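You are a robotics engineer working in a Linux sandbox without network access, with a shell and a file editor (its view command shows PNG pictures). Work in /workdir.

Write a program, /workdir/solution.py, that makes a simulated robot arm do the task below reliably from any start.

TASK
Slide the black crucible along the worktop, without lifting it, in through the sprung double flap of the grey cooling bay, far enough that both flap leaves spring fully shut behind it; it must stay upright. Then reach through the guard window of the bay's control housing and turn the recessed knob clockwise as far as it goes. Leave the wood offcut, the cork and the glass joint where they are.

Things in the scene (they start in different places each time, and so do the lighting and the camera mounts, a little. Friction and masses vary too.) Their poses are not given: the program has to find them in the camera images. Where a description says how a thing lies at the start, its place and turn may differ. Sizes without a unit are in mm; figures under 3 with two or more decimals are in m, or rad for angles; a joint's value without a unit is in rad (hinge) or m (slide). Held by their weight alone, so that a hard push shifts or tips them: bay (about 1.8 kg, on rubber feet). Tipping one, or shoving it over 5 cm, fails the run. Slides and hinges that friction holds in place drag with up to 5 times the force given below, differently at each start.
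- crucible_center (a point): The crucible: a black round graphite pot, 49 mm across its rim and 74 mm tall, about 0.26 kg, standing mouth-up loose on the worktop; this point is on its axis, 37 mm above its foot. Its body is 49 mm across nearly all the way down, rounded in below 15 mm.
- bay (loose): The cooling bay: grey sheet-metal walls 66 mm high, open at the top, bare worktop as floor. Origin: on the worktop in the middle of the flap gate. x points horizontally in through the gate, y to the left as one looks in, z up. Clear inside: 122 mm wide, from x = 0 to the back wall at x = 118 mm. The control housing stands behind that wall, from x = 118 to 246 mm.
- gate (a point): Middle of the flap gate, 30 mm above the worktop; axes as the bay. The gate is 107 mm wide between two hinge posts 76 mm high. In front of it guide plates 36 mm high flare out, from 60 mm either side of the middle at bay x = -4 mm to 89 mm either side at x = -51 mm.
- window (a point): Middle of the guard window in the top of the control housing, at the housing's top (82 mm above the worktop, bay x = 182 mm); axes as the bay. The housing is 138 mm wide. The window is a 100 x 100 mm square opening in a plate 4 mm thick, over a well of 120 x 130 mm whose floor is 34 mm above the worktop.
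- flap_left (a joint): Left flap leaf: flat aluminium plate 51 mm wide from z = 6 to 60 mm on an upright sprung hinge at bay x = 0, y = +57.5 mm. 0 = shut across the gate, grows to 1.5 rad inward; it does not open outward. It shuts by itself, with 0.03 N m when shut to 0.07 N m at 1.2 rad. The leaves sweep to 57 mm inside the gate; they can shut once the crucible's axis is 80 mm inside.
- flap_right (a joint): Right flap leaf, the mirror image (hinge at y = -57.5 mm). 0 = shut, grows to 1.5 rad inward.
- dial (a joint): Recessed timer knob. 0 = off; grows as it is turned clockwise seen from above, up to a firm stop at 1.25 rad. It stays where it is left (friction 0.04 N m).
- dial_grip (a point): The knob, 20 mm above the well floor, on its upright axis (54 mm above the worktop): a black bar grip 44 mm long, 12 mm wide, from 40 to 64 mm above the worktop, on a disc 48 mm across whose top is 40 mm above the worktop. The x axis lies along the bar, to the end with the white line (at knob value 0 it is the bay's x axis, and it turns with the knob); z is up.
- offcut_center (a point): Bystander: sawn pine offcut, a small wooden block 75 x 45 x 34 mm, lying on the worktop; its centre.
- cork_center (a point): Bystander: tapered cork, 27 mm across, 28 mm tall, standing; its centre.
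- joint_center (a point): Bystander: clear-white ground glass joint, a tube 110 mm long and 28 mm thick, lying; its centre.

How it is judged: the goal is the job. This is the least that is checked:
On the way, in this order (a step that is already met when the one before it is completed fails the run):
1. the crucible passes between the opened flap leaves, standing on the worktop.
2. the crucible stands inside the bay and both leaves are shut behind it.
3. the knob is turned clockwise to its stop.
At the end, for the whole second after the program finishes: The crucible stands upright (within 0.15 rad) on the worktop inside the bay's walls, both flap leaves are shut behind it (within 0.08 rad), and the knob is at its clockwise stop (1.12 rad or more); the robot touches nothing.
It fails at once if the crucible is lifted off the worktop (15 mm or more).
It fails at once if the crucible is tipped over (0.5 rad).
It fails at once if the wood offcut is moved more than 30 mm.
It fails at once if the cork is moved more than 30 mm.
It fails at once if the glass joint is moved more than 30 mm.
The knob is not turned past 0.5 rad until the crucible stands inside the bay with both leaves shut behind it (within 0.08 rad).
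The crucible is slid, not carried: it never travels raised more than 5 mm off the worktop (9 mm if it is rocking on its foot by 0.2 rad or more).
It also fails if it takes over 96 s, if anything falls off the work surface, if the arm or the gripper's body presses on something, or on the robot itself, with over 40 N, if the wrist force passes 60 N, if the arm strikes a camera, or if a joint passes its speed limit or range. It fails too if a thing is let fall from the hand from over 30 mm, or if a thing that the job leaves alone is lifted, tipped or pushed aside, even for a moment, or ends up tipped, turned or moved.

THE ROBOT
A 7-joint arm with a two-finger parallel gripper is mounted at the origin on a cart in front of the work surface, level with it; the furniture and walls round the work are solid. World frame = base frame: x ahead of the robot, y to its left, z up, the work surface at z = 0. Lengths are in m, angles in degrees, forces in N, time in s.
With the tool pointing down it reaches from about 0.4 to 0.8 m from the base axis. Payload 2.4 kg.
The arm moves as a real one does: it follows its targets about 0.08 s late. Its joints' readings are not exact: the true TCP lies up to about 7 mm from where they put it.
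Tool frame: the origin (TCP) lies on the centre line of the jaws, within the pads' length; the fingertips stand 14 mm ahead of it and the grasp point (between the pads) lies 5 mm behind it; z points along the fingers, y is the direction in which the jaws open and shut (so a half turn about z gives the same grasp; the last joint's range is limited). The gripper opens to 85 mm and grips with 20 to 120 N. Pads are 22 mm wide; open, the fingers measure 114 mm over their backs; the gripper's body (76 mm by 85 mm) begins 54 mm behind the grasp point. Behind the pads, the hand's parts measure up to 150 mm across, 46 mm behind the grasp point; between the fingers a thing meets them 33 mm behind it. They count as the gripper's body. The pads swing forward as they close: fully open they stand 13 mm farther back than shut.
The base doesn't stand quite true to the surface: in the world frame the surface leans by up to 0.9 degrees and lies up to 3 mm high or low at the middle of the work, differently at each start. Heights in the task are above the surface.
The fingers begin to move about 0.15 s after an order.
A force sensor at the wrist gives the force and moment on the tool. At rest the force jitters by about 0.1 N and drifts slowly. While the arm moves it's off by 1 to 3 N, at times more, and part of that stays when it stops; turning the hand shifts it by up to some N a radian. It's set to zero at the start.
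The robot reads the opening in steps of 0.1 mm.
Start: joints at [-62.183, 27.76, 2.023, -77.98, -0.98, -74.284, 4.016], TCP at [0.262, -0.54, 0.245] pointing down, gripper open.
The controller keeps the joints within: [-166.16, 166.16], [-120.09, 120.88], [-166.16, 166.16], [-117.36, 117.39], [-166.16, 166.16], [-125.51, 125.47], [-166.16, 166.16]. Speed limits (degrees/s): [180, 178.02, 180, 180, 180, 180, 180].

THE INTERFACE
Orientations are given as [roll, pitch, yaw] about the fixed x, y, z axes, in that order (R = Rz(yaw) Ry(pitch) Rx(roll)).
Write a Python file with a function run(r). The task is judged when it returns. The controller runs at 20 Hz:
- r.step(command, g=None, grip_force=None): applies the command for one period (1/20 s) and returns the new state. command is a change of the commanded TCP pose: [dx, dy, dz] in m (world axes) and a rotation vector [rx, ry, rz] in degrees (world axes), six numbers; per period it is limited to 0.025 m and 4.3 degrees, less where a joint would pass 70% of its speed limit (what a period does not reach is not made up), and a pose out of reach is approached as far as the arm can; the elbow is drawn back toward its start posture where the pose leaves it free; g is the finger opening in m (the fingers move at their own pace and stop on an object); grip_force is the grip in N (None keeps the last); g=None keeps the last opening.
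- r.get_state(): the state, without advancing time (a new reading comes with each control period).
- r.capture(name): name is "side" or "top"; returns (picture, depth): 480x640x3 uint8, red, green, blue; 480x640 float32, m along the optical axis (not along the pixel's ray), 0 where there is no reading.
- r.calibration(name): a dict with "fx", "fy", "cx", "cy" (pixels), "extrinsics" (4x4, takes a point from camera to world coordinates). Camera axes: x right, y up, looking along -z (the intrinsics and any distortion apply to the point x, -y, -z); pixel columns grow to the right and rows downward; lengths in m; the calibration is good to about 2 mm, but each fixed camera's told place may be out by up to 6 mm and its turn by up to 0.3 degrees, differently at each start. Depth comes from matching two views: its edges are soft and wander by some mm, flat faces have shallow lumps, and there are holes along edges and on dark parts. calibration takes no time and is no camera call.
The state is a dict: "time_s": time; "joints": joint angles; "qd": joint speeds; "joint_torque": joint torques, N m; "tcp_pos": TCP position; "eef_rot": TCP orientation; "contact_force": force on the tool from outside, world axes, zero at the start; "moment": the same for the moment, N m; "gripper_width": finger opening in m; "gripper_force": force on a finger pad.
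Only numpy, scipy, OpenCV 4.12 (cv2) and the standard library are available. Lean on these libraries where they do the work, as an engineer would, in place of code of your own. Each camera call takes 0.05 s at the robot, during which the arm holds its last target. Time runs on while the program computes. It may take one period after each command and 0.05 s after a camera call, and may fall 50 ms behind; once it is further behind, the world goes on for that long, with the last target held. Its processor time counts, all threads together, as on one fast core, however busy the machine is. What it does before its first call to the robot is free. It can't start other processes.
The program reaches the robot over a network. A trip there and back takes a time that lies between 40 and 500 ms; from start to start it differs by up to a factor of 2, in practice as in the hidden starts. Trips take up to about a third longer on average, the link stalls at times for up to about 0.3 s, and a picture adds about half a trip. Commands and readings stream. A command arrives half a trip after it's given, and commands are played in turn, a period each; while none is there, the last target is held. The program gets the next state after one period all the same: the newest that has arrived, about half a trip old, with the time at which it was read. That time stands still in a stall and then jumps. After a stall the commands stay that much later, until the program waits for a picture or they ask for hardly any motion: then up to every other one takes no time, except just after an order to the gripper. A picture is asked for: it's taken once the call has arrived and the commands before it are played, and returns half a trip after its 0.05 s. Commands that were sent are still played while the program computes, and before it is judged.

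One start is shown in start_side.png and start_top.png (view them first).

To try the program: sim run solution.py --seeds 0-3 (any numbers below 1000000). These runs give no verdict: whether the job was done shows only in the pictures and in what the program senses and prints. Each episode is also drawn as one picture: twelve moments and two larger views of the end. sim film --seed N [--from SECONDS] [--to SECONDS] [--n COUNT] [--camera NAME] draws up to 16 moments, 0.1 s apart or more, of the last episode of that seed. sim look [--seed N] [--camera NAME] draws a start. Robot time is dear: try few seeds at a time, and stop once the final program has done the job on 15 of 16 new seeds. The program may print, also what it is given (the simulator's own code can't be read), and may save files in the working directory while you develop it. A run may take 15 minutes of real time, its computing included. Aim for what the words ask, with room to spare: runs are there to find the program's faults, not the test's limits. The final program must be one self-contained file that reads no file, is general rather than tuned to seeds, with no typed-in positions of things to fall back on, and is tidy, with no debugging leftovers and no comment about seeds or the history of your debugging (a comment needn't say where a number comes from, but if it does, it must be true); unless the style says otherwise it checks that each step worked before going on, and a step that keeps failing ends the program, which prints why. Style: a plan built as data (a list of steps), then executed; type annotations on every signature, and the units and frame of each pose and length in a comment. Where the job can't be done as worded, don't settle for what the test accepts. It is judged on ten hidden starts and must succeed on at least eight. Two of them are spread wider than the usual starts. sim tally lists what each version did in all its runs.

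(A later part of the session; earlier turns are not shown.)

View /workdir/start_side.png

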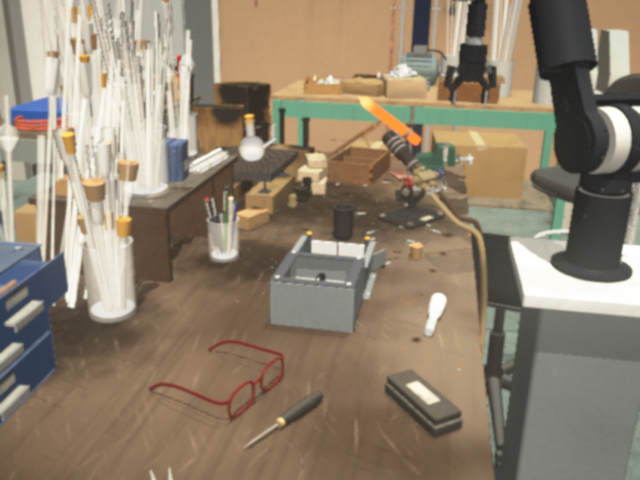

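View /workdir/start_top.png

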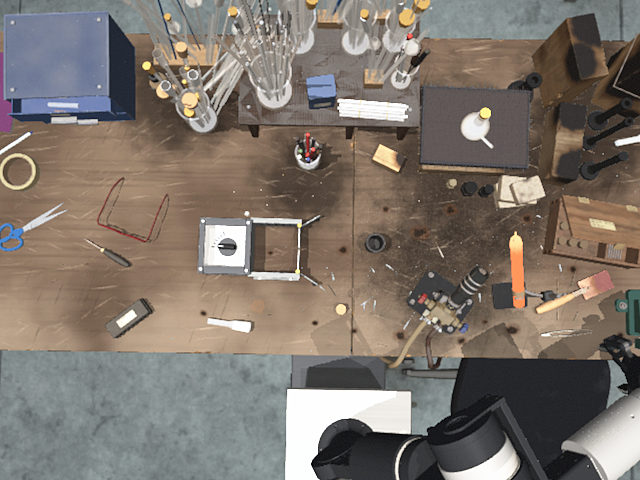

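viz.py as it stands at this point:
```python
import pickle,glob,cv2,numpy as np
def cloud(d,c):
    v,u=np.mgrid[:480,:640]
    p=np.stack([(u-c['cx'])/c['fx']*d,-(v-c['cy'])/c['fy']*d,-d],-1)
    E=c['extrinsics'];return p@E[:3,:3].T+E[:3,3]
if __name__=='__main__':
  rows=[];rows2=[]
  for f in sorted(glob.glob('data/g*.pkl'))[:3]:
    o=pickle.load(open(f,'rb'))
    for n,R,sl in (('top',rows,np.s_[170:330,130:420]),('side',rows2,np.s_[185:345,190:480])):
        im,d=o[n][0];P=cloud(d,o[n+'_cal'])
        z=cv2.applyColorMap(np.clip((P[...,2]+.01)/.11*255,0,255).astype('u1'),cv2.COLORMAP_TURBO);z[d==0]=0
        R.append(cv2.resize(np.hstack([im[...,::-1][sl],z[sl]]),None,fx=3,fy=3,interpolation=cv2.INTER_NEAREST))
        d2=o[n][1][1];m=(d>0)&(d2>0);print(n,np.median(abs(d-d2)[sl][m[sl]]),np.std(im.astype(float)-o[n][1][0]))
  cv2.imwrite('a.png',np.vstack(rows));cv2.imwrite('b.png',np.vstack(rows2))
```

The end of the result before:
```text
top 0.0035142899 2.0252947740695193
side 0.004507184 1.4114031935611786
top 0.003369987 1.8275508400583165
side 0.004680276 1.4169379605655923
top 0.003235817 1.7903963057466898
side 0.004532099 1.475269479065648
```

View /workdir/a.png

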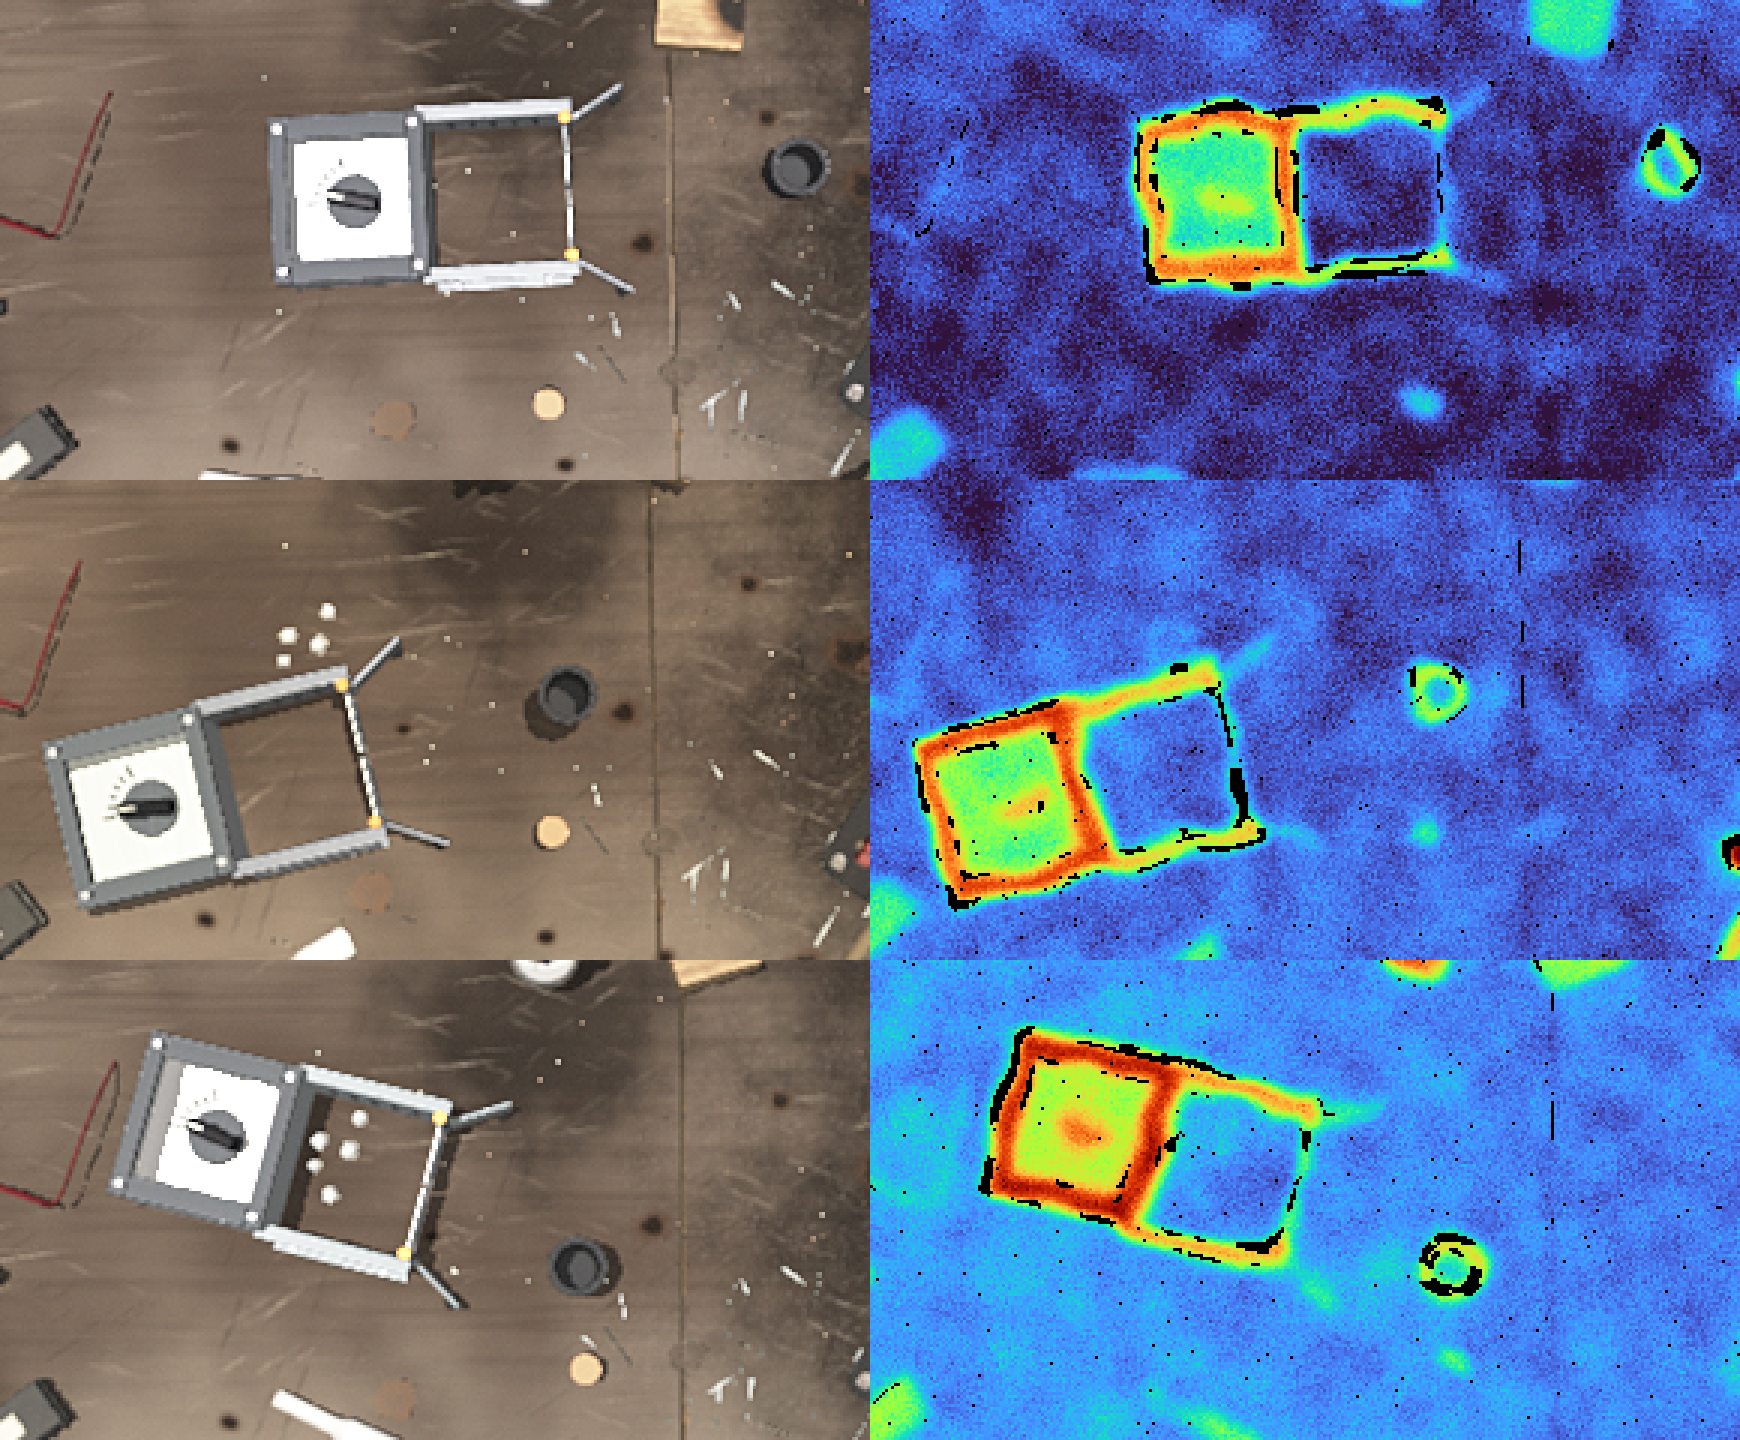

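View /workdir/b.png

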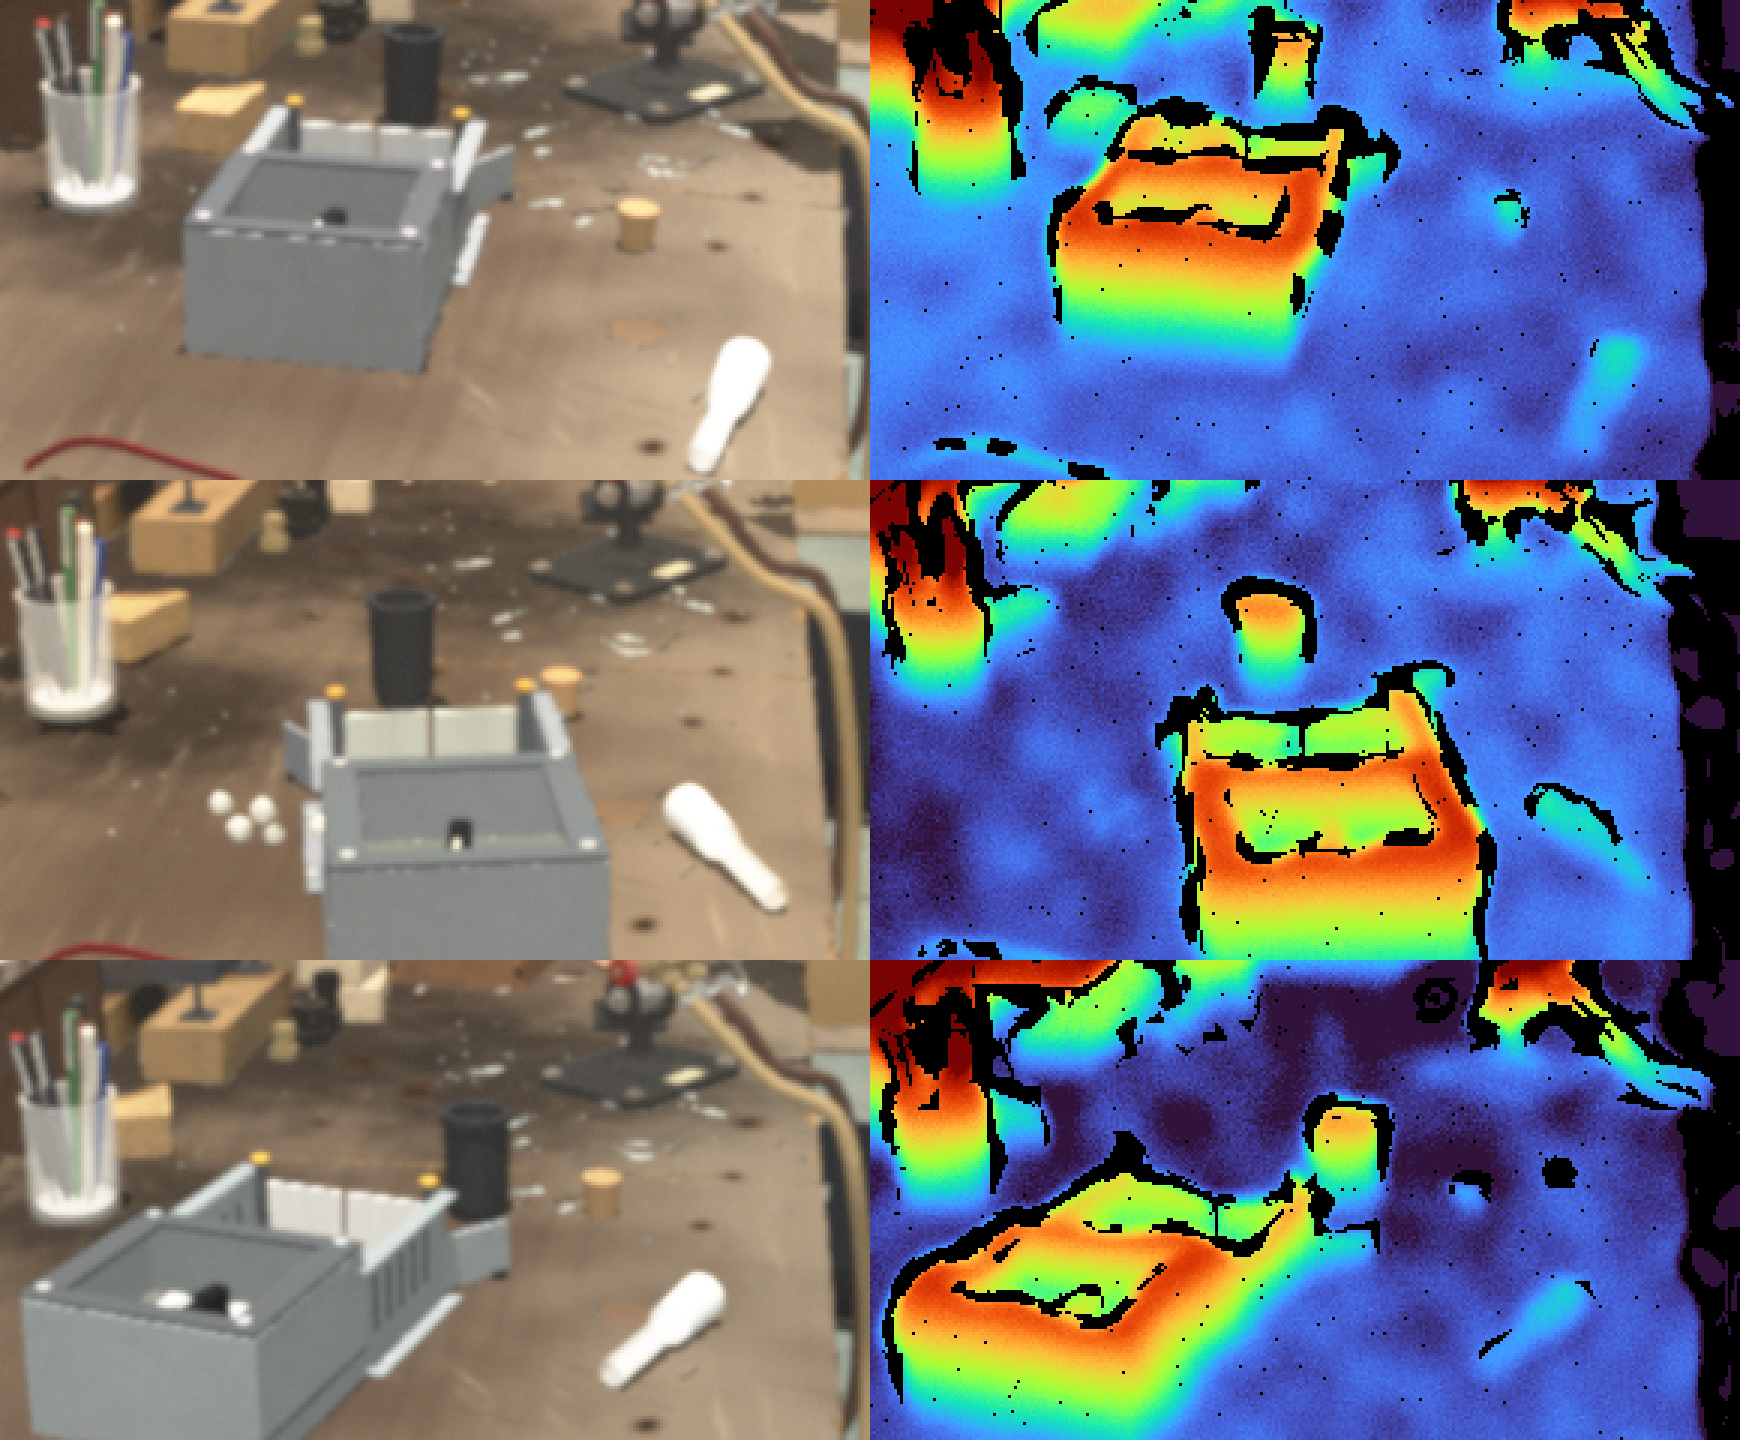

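```bash
cd /workdir; cat > v2.py <<'E'
import pickle,glob,cv2,numpy as np
from viz import cloud
rows=[]
for f in sorted(glob.glob('data/g*.pkl')):
    o=pickle.load(open(f,'rb'));c=o['top_cal']
    im=np.mean([a for a,_ in o['top']],0); D=np.array([d for _,d in o['top']]);d=D.sum(0)/np.maximum((D>0).sum(0),1)
    P=cloud(d,c)
    m=(d>0)&(P[...,0]>.35)&(P[...,0]<.75)&(abs(P[...,1]-.1)<.4)&(abs(P[...,2])<.025)
    A=np.c_[P[m][:,:2]-[.55,.1],np.ones(m.sum())];w=np.ones(len(A),bool)
    for _ in range(4):
        k=np.linalg.lstsq(A[w],P[m][w,2],rcond=None)[0];e=P[m][:,2]-A@k;w=abs(e)<2*e[w].std()
    print(f,np.degrees(k[:2]),k[2],e[w].std(), c['extrinsics'][:3,3])
    H=P[...,2]-((P[...,:2]-[.55,.1])@k[:2]+k[2])
    s=((H>.04)&(d>0))[200:290,320:410];v,u=np.nonzero(s);u=int(np.median(u))+320;v=int(np.median(v))+200
    sl=np.s_[v-22:v+22,u-22:u+22]
    ch=(im[...,2]-im[...,0])/(im.sum(-1)+1)
    z=cv2.applyColorMap(np.clip((H+.01)/.11*255,0,255).astype('u1'),cv2.COLORMAP_TURBO);z[d==0]=0
    g=np.clip((ch+.15)/.22*255,0,255).astype('u1')[...,None].repeat(3,2)
    wh=cv2.erode((im.min(-1)>200).astype('u1'),np.ones((5,5)))[180:320,130:300];vv,uu=np.nonzero(wh);vv=int(vv.mean())+180;uu=int(uu.mean())+130
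    s2=np.s_[vv-22:vv+22,uu-22:uu+22]
    rows.append(cv2.resize(np.hstack([np.clip(im[...,::-1][sl]*2,0,255).astype('u1'),g[sl],z[sl],im[...,::-1][s2].astype('u1')]),None,fx=8,fy=8,interpolation=cv2.INTER_NEAREST))
cv2.imwrite('a.png',np.vstack(rows))
z=cv2.applyColorMap(np.clip(H/.4*255,0,255).astype('u1'),cv2.COLORMAP_TURBO);z[d==0]=0
cv2.imwrite('b.png',np.hstack([z,im[...,::-1].astype('u1')]))
for nm,s in (('torch',np.s_[225:340,405:560]),('pot',np.s_[125:175,285:330])):
    i=np.unravel_index(np.argmax(np.where(d[s]>0,H[s],0)),H[s].shape);print(nm,P[s][i])
E
python3 v2.py
```

View /workdir/a.png

View /workdir/b.png

```bash
cd /workdir; for s in $(seq 7 30); do sim look --seed $s --camera top >/dev/null; done; python3 -c "
import cv2,numpy as np
im=[cv2.imread(f'pics/look_{i}.png')[120:360,110:470] for i in range(7,31)]
cv2.imwrite('m.png',np.vstack([np.hstack(im[i:i+4]) for i in range(0,24,4)]))"
```

View /workdir/m.png

```text
data/g1799214083.32.pkl [0.7897834  0.06725864] -0.0034290982543751843 0.00243215837955806 [0.40032252 0.07829647 1.40309597]
data/g1799214083.80.pkl [-0.74748717  0.20781602] 0.0016702046121298518 0.0024514400024053624 [0.43691199 0.09345217 1.38440363]
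data/g1799214085.83.pkl [-0.18819589  0.52045905] 0.009716139943248148 0.002210509275839143 [0.42030883 0.09139594 1.39065069]
data/g1799214088.10.pkl [0.18400752 0.78315582] 0.00067494763744842 0.0025480559929795974 [0.40226979 0.07009822 1.41124603]
torch [ 0.5217204  -0.33967904  0.27102891]
pot [0.80717089 0.14981638 0.15853218]
```

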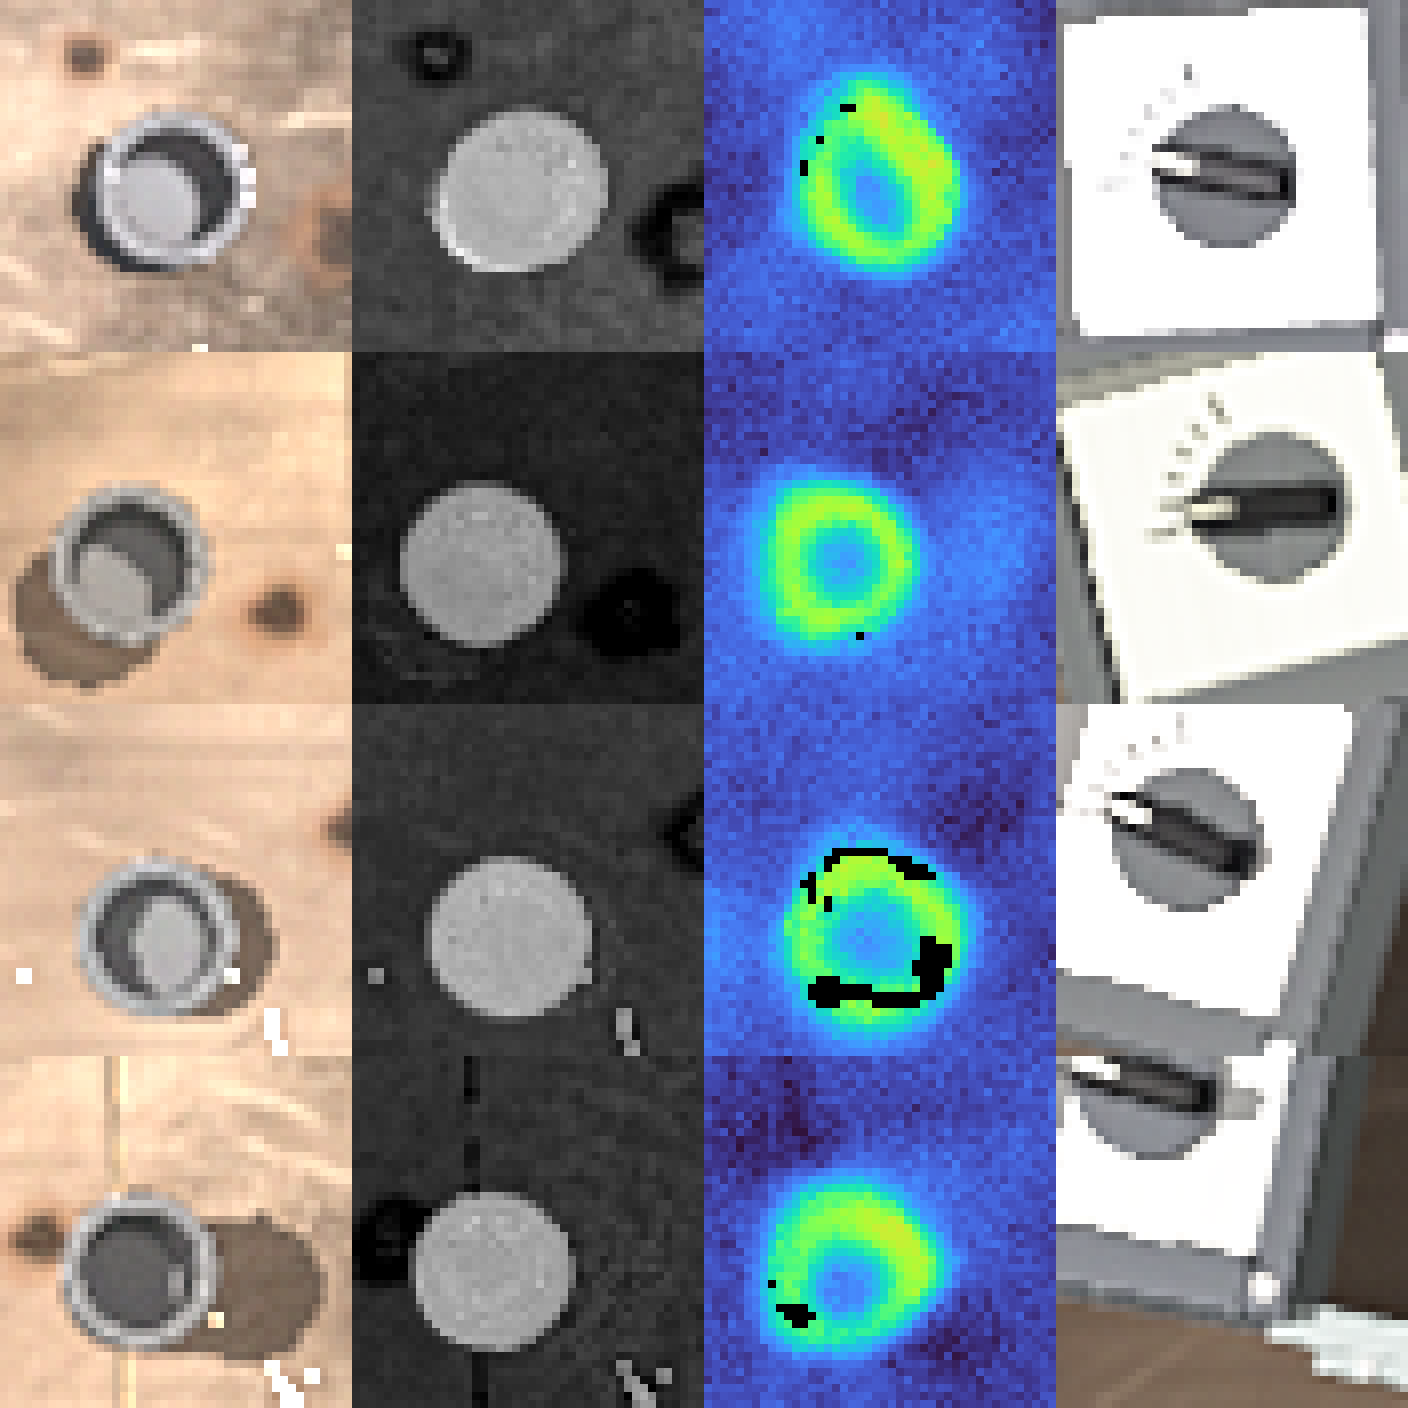

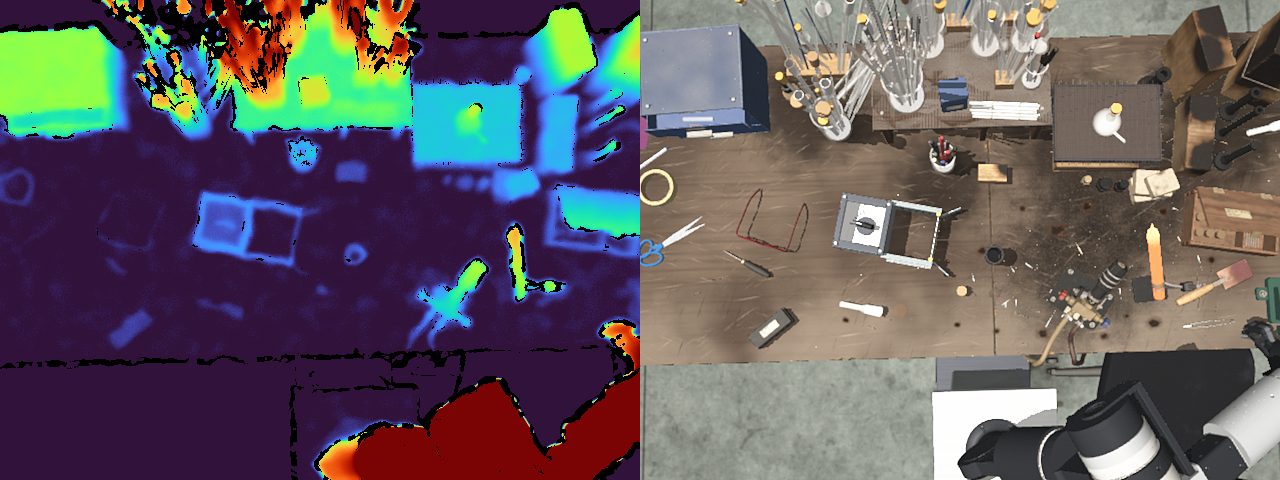

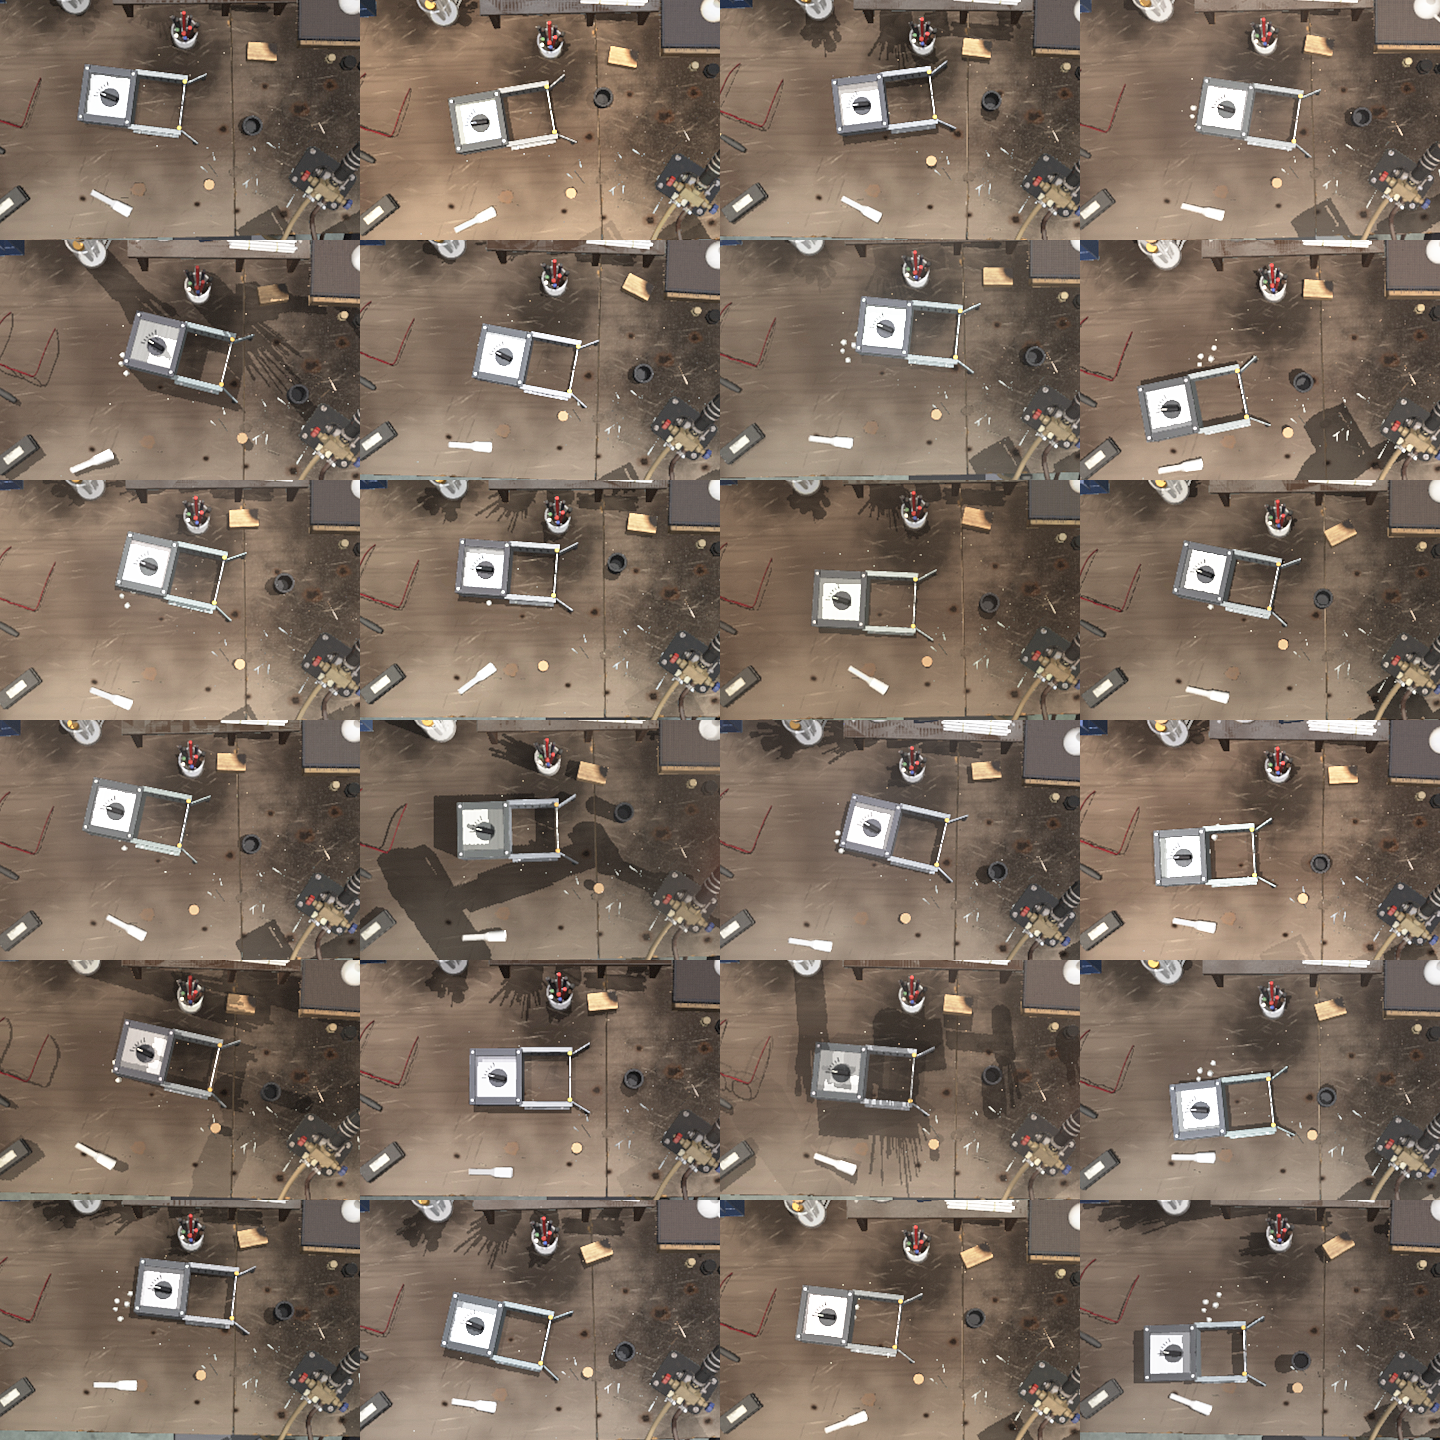

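```bash
cd /workdir; cat > p_head.py <<'E'
"""Slide the crucible into the cooling bay, then turn the bay's timer knob to its stop.

Lengths are in m, angles in rad, forces in N, moments in N m, times in s. The frames are:
  map    the world frame as the top camera reports it; heights are taken from the worktop
  robot  the world frame as the joint readings report it; TCP poses are given in it
  bay    origin in the middle of the gate, x in through the gate, y to the left
Map and robot frame differ by up to about 2 cm. The program measures that shift by centring
the crucible between the fingers and then looking where it stands.
"""
from __future__ import annotations

from dataclasses import dataclass
from typing import Any, Callable

import cv2
import numpy as np
from scipy.spatial.transform import Rotation

Array = np.ndarray

# The things (m). Positions are in the bay frame, heights above the worktop.
CRUCIBLE_RADIUS = 0.0245
CRUCIBLE_HEIGHT = 0.074
CRUCIBLE_BELLY = 0.012          # height below which the body is rounded in
POSTS = np.array([[0.0, 0.0575], [0.0, -0.0575]])    # left and right hinge
POST_HEIGHT = 0.076
LEAF_HEIGHT = 0.060
WALL_HEIGHT = 0.066
BAY_HALF_WIDTH = 0.061
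BACK_WALL_X = 0.118
HOUSING_END_X = 0.246
HOUSING_HALF_WIDTH = 0.069
HOUSING_HEIGHT = 0.082
WINDOW = np.array([0.182, 0.0])
WINDOW_HALF_WIDTH = 0.050
WELL_HEIGHT = 0.034
DISC_RADIUS = 0.024
DISC_HEIGHT = 0.040
BAR_HALF_SIZE = np.array([0.022, 0.006])
BAR_HEIGHT = 0.064
KNOB_STOP = 1.25                # rad, clockwise


class StepFailed(Exception):
    """A step did not have the effect it should have had."""


def require(condition: bool, reason: str) -> None:
    if not condition:
        raise StepFailed(reason)


def turned(points: Array, angle: float) -> Array:
    """Points (..., 2) turned anticlockwise by angle (rad) about the origin."""
    c, s = np.cos(angle), np.sin(angle)
    return np.asarray(points) @ np.array([[c, s], [-s, c]])


def wrapped(angle: float, period: float = 2 * np.pi) -> float:
    """The equivalent of angle (rad) that is nearest to zero."""
    return (angle + period / 2) % period - period / 2


@dataclass(frozen=True)
class Bay:
    """Pose of the bay frame in the map frame."""
    origin: Array   # m, map xy
    yaw: float      # rad, from map x to bay x

    def to_map(self, points: Array) -> Array:
        """Bay xy (m) to map xy (m)."""
        return self.origin + turned(points, self.yaw)

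    def from_map(self, points: Array) -> Array:
        """Map xy (m) to bay xy (m)."""
        return turned(points - self.origin, -self.yaw)

E
cat > p_vis.py <<'E'

# ---------------------------------------------------------------------------- vision

REACH_CENTRE = np.array([0.58, 0.0])     # m, map xy: middle of the area that is searched
REACH_HALF_SIZE = np.array([0.28, 0.52])  # m
COARSE_CELL = 0.004     # m
FINE_CELL = 0.0005      # m


def grid(centre: Array, half_size: Array | float, cell: float) -> Array:
    """A raster (rows along x, columns along y, 2) of xy points (m) round centre."""
    nx, ny = np.round(np.broadcast_to(half_size, 2) / cell).astype(int)
    return centre + cell * np.moveaxis(np.mgrid[-nx:nx + 1, -ny:ny + 1], 0, -1)


def peak(score: Array) -> tuple[tuple[int, ...], float]:
    index = np.unravel_index(np.argmax(score), score.shape)
    return index, float(score[index])


class View:
    """Averaged pictures of the top camera, to be sampled on planes parallel to the worktop."""

    def __init__(self, frames: list[tuple[Array, Array]], calibration: dict[str, Any],
                 worktop: Array | None = None) -> None:
        """worktop: (a, b, c) of the plane z = a x + b y + c (m, map); fitted if not given."""
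        self.focal = np.array([calibration["fx"], -calibration["fy"]])      # px; rows grow down
        self.centre = np.array([calibration["cx"], calibration["cy"]])      # px
        pose = np.asarray(calibration["extrinsics"])
        self.axes, self.eye = pose[:3, :3], pose[:3, 3]                     # eye: m, map

        red, green, blue = np.moveaxis(np.mean([f[0] for f in frames], axis=0), -1, 0)
        total = red + green + blue + 10.0
        self.brightness = np.log(total).astype(np.float32)
        self.greyness = ((blue - red) / total).astype(np.float32)    # low on the brown worktop
        self.yellowness = (np.minimum(red, green) - blue).astype(np.float32)

        depths = np.array([f[1] for f in frames])
        readings = np.count_nonzero(depths, axis=0)
        depth = depths.sum(axis=0) / np.maximum(readings, 1)
        pixels = np.moveaxis(np.mgrid[:depth.shape[0], :depth.shape[1]][::-1], 0, -1)
        rays = np.dstack([(pixels - self.centre) / self.focal, -np.ones_like(depth)])
        cloud = (rays * depth[..., None]) @ self.axes.T + self.eye          # m, map
        self.worktop = self._fit_worktop(cloud[readings > 0]) if worktop is None else worktop
        height = (cloud[..., 2] - self._worktop_z(cloud[..., :2])).astype(np.float32)
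        height[readings == 0] = 0.0
        # Holes lie along edges and on dark things: fill them with the highest neighbour.
        self.height = np.where(readings > 0, height, cv2.dilate(height, np.ones((5, 5))))

    @staticmethod
    def _fit_worktop(cloud: Array) -> Array:
        """Plane (a, b, c) through those points (n, 3; m, map) that lie on the worktop."""
        near = np.all(np.abs(cloud[:, :2] - REACH_CENTRE) < REACH_HALF_SIZE, axis=1)
        points = cloud[near & (np.abs(cloud[:, 2]) < 0.035)][::5]
        require(len(points) > 500, "the worktop is not in view")
        design = np.column_stack([points[:, :2], np.ones(len(points))])
        plane = np.array([0.0, 0.0, np.median(points[:, 2])])
        for band in (0.015, 0.008, 0.005, 0.005):
            inliers = np.abs(points[:, 2] - design @ plane) < band
            plane = np.linalg.lstsq(design[inliers], points[inliers, 2], rcond=None)[0]
        return plane

    def _worktop_z(self, points: Array) -> Array:
        """Map z (m) of the worktop under map xy points (m)."""
        return points @ self.worktop[:2] + self.worktop[2]

    def sample(self, image: Array, points: Array, height: float) -> Array:
        """The image at a raster of map xy points (m) that lie height (m) above the worktop."""
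        local = (np.dstack([points, self._worktop_z(points) + height]) - self.eye) @ self.axes
        pixels = self.centre + self.focal * local[..., :2] / -local[..., 2:]
        return cv2.remap(image, pixels.astype(np.float32), None, cv2.INTER_LINEAR)

    def parallax(self, point: Array, height: float, plane: float) -> Array:
        """Apparent map xy shift (m) of a point at height (m) when sampled at height plane (m)."""
        eye_height = self.eye[2] - self._worktop_z(point)
        return (point - self.eye[:2]) * (height - plane) / (eye_height - height)


def edge_directions(patch: Array, faint: float) -> Array:
    """Unit gradients of a FINE_CELL patch, fading out where it changes by under faint per mm."""
    smooth = cv2.GaussianBlur(patch, (0, 0), 2.0)
    gradient = np.dstack(np.gradient(smooth, FINE_CELL * 1000))
    return (gradient / (np.linalg.norm(gradient, axis=2, keepdims=True) + faint)).astype(np.float32)


def outline_score(edges: Array, corners: Array) -> Array:
    """How well (up to 1) the edges point into the hull of corners (m), centred on each cell."""
    half = int(np.abs(corners).max() / FINE_CELL) + 6
    shape = np.zeros((2 * half + 1, 2 * half + 1), np.uint8)
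    hull = cv2.convexHull(np.round((corners[:, ::-1] / FINE_CELL + half) * 16).astype(np.int32))
    cv2.fillConvexPoly(shape, hull, 255, cv2.LINE_AA, shift=4)
    inward = np.dstack(np.gradient(cv2.GaussianBlur(shape.astype(np.float32), (0, 0), 1.5)))
    inward /= np.linalg.norm(inward, axis=2).sum()
    return sum(cv2.filter2D(edges[..., k], -1, inward[..., k], borderType=cv2.BORDER_CONSTANT)
               for k in range(2))


def circle(radius: float) -> Array:
    """Points (m) on a circle round the origin."""
    angles = np.linspace(0, 2 * np.pi, 48, endpoint=False)
    return radius * np.column_stack([np.cos(angles), np.sin(angles)])


def bay_relief(points: Array) -> Array:
    """Height (m) of the empty bay at bay xy points (m)."""
    x, y = points[..., 0], np.abs(points[..., 1])
    window = np.abs(points - WINDOW).max(axis=-1) < WINDOW_HALF_WIDTH
    housing = (x > BACK_WALL_X) & (x < HOUSING_END_X) & (y < HOUSING_HALF_WIDTH)
    wall = (x > 0) & (x <= BACK_WALL_X) & (y > BAY_HALF_WIDTH) & (y < HOUSING_HALF_WIDTH + 0.003)
    return np.select([window, housing, wall], [WELL_HEIGHT, HOUSING_HEIGHT, WALL_HEIGHT])


def search_bay(view: View) -> Bay:
    """The bay's pose to about a cell, by matching its relief against the height map."""
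    points = grid(REACH_CENTRE, REACH_HALF_SIZE + 0.1, COARSE_CELL)
    heights = np.clip(view.sample(view.height, points, WALL_HEIGHT), 0.0, 0.12)
    middle = np.array([HOUSING_END_X / 2, 0.0])                              # m, bay
    offsets = grid(np.zeros(2), 0.16, COARSE_CELL)
    best_score, best = -1.0, None
    for yaw in np.radians(np.arange(-180, 180, 4)):
        local = turned(offsets, -yaw)
        relief = cv2.GaussianBlur(bay_relief(local + middle).astype(np.float32), (0, 0), 1.0)
        mask = np.all(np.abs(local) < [0.138, 0.086], axis=-1).astype(np.float32)
        score = cv2.matchTemplate(heights, relief, cv2.TM_CCOEFF_NORMED, mask=mask)
        index, value = peak(np.nan_to_num(np.where(score <= 1.0, score, 0.0)))
        if value > best_score:
            centre = points[tuple(np.add(index, len(offsets) // 2))]
            best_score, best = value, Bay(centre - turned(middle, yaw), yaw)
    require(best_score > 0.6, f"no bay in view (best match {best_score:.2f})")
    return best


def find_post(view: View, guess: Array) -> Array:
    """Map xy (m) of the yellow cap of the hinge post near guess (m, map)."""
    points = grid(guess, 0.02, FINE_CELL)
    yellow = view.sample(view.yellowness, points, POST_HEIGHT)
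    index, _ = peak(cv2.GaussianBlur(yellow, (0, 0), 5.0))
    close = np.linalg.norm(points - points[index], axis=-1) < 0.009
    weight = np.maximum(yellow - 0.6 * yellow[close].max(), 0.0) * close
    require(weight.sum() > 0, "a hinge post is not in view")
    return np.average(points.reshape(-1, 2), axis=0, weights=weight.ravel())


def find_knob(view: View, guess: Array) -> Array:
    """Map xy (m) of the knob's axis near guess (m, map): a dark disc on the white well floor."""
    points = grid(guess, 0.045, FINE_CELL)
    edges = edge_directions(-view.sample(view.brightness, points, DISC_HEIGHT), 0.03)
    index, value = peak(outline_score(edges, circle(DISC_RADIUS)))
    require(value > 0.35, f"the knob is not in view (best match {value:.2f})")
    return points[index]


def refine_bay(view: View, guess: Bay) -> tuple[Bay, Array]:
    """The bay's pose, fitted to its two posts and its knob, and the knob's map xy (m)."""
    model = np.vstack([POSTS, WINDOW])
    left, right, knob = guess.to_map(model)
    seen = np.array([find_post(view, left), find_post(view, right), find_knob(view, knob)])
    spread = (seen - seen.mean(axis=0)).T @ (model - model.mean(axis=0))
    yaw = float(np.arctan2(spread[1, 0] - spread[0, 1], np.trace(spread)))
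    bay = Bay(seen.mean(axis=0) - turned(model.mean(axis=0), yaw), yaw)
    misfit = np.linalg.norm(bay.to_map(model) - seen, axis=1).max()
    require(misfit < 0.005, f"posts and knob miss the bay's shape by {misfit * 1000:.0f} mm")
    return bay, seen[2]


def find_crucible(view: View, guess: Array, radius: float) -> Array:
    """Map xy (m) of the crucible's axis within radius (m) of guess (m, map)."""
    for reach in (radius, 0.006):       # the second pass has the right perspective
        points = grid(guess, reach + 0.04, FINE_CELL)
        rim = circle(CRUCIBLE_RADIUS)
        belly = 0.95 * rim + view.parallax(guess, CRUCIBLE_BELLY, CRUCIBLE_HEIGHT)
        edges = edge_directions(view.sample(view.greyness, points, CRUCIBLE_HEIGHT), 0.003)
        score = outline_score(edges, np.vstack([rim, belly]))
        heights = cv2.blur(view.sample(view.height, points, CRUCIBLE_HEIGHT), (81, 81))
        possible = ((heights > 0.02) & (heights < CRUCIBLE_HEIGHT + 0.01)
                    & (np.linalg.norm(points - guess, axis=-1) < reach))
        index, value = peak(score * possible)
        guess = points[index]
    require(value > 0.35, f"the crucible is not in view (best match {value:.2f})")
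    return guess


def knob_angle(view: View, bay: Bay, knob: Array) -> float:
    """The knob's value (rad, clockwise) from the outline of its bar; knob: m, map xy."""
    points = grid(knob, 0.035, FINE_CELL)
    edges = edge_directions(-view.sample(view.brightness, points, BAR_HEIGHT), 0.05)
    close = np.linalg.norm(points - knob, axis=-1) < 0.003
    foot = view.parallax(knob, DISC_HEIGHT, BAR_HEIGHT)
    corners = BAR_HALF_SIZE * np.array([[1, 1], [1, -1], [-1, -1], [-1, 1]])
    values = np.arange(-0.2, KNOB_STOP + 0.25, 0.02)
    scores = []
    for value in values:
        top = turned(corners, bay.yaw - value)
        scores.append(outline_score(edges, np.vstack([top, top + foot]))[close].max())
    require(max(scores) > 0.25, f"the knob's bar is not in view (best match {max(scores):.2f})")
    return float(values[np.argmax(scores)])


def leaf_angles(view: View, bay: Bay) -> Array:
    """Opening (rad) of the left and right leaf: where a bright line leads away from the hinge."""
    angles = np.arange(-0.3, 1.2, 0.02)
    radii = np.linspace(0.025, 0.052, 14)                                    # m from the hinge
    found = []
    for post in POSTS:
        directions = np.column_stack([np.sin(angles), -np.sign(post[1]) * np.cos(angles)])
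        points = bay.to_map(post + directions[:, None] * radii[:, None])
        found.append(angles[np.argmax(view.sample(view.brightness, points, LEAF_HEIGHT).mean(1))])
    return np.array(found)

E
cat p_head.py p_vis.py > vis.py
cat > tv.py <<'E'
import pickle,glob,cv2,numpy as np,time,sys
import vis
from vis import *
op=vis.peak; sc=[]
def pk(s):
    r=op(s);sc.append(round(r[1],2));return r
vis.peak=pk
ims=[]
for f in sorted(glob.glob(sys.argv[1] if len(sys.argv)>1 else 'data/g*.pkl')):
    o=pickle.load(open(f,'rb'));t=time.process_time();sc.clear()
    v=View(o['top'],o['top_cal']);b0=search_bay(v);t1=time.process_time();s0=max(sc);sc.clear()
    b,k=refine_bay(v,b0);c=find_crucible(v,b.to_map([-.17,0]),.14);a=knob_angle(v,b,k);l=leaf_angles(v,b)
    P=[find_post(v,p) for p in b.to_map(POSTS)]
    print(f[-12:],'t %.2f %.2f'%(t1-t,time.process_time()-t1),s0,sc[:5],(b.origin-b0.origin).round(4),np.degrees([b.yaw,b0.yaw]).round(1),'knob',(b.from_map(k)*1e3).round(1),round(a,2),'posts',(b.from_map(np.array(P))*1e3).round(1).ravel(),'cru',(b.from_map(c)*1e3).round(1),l.round(2))
    im=np.mean([x for x,_ in o['top']],0).astype('u1')[...,::-1]
    row=[]
    for cen,h,shape in ((c,.074,circle(.0245)),(k,.04,circle(.024)),(k,.064,turned(BAR_HALF_SIZE*np.array([[1,1],[1,-1],[-1,-1],[-1,1]]),b.yaw-a))):
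        p=v.sample(np.ascontiguousarray(im),grid(cen,.04,.0004),h)
        cv2.polylines(p,[np.round(shape[:,::-1]/.0004+100).astype('i4')],True,(0,255,0),1);row.append(p)
    ims.append(np.hstack(row))
while len(ims)%2: ims.append(ims[0]*0)
cv2.imwrite('a.png',np.vstack([np.hstack(ims[i:i+2]) for i in range(0,len(ims),2)]))
E
python3 tv.py
```

View /workdir/a.png

```text
14083.32.pkl t 1.14 0.72 0.87 [78.49, 79.25, 0.74, 0.78, 0.76] [-0.0019 -0.0013] [92.3 92. ] knob [182.3  -0.3] 0.22 posts [ -0.6  57.3   0.2 -57. ] cru [-194.3   -7.5] [0. 0.]
14083.80.pkl t 1.07 0.66 0.89 [83.38, 84.09, 0.75, 0.84, 0.84] [-0.0042 -0.0019] [102.9 104. ] knob [181.7   0.2] 0.16 posts [  0.4  56.9  -0.1 -57.1] cru [-176.2   -6.8] [0. 0.]
14085.83.pkl t 1.05 0.71 0.9 [74.53, 75.66, 0.7, 0.81, 0.84] [-0.0016  0.0029] [75.9 76. ] knob [181.6  -0. ] 0.14 posts [  0.2  57.    0.2 -57.1] cru [-138.4   32.1] [0.02 0.02]
14088.10.pkl t 1.08 0.72 0.89 [74.72, 78.07, 0.71, 0.76, 0.8] [ 0.0021 -0.0031] [78.2 76. ] knob [1.815e+02 1.000e-01] 0.06 posts [  0.5  57.2   0.1 -57.3] cru [-155.6   16.8] [0.02 0.02]
```

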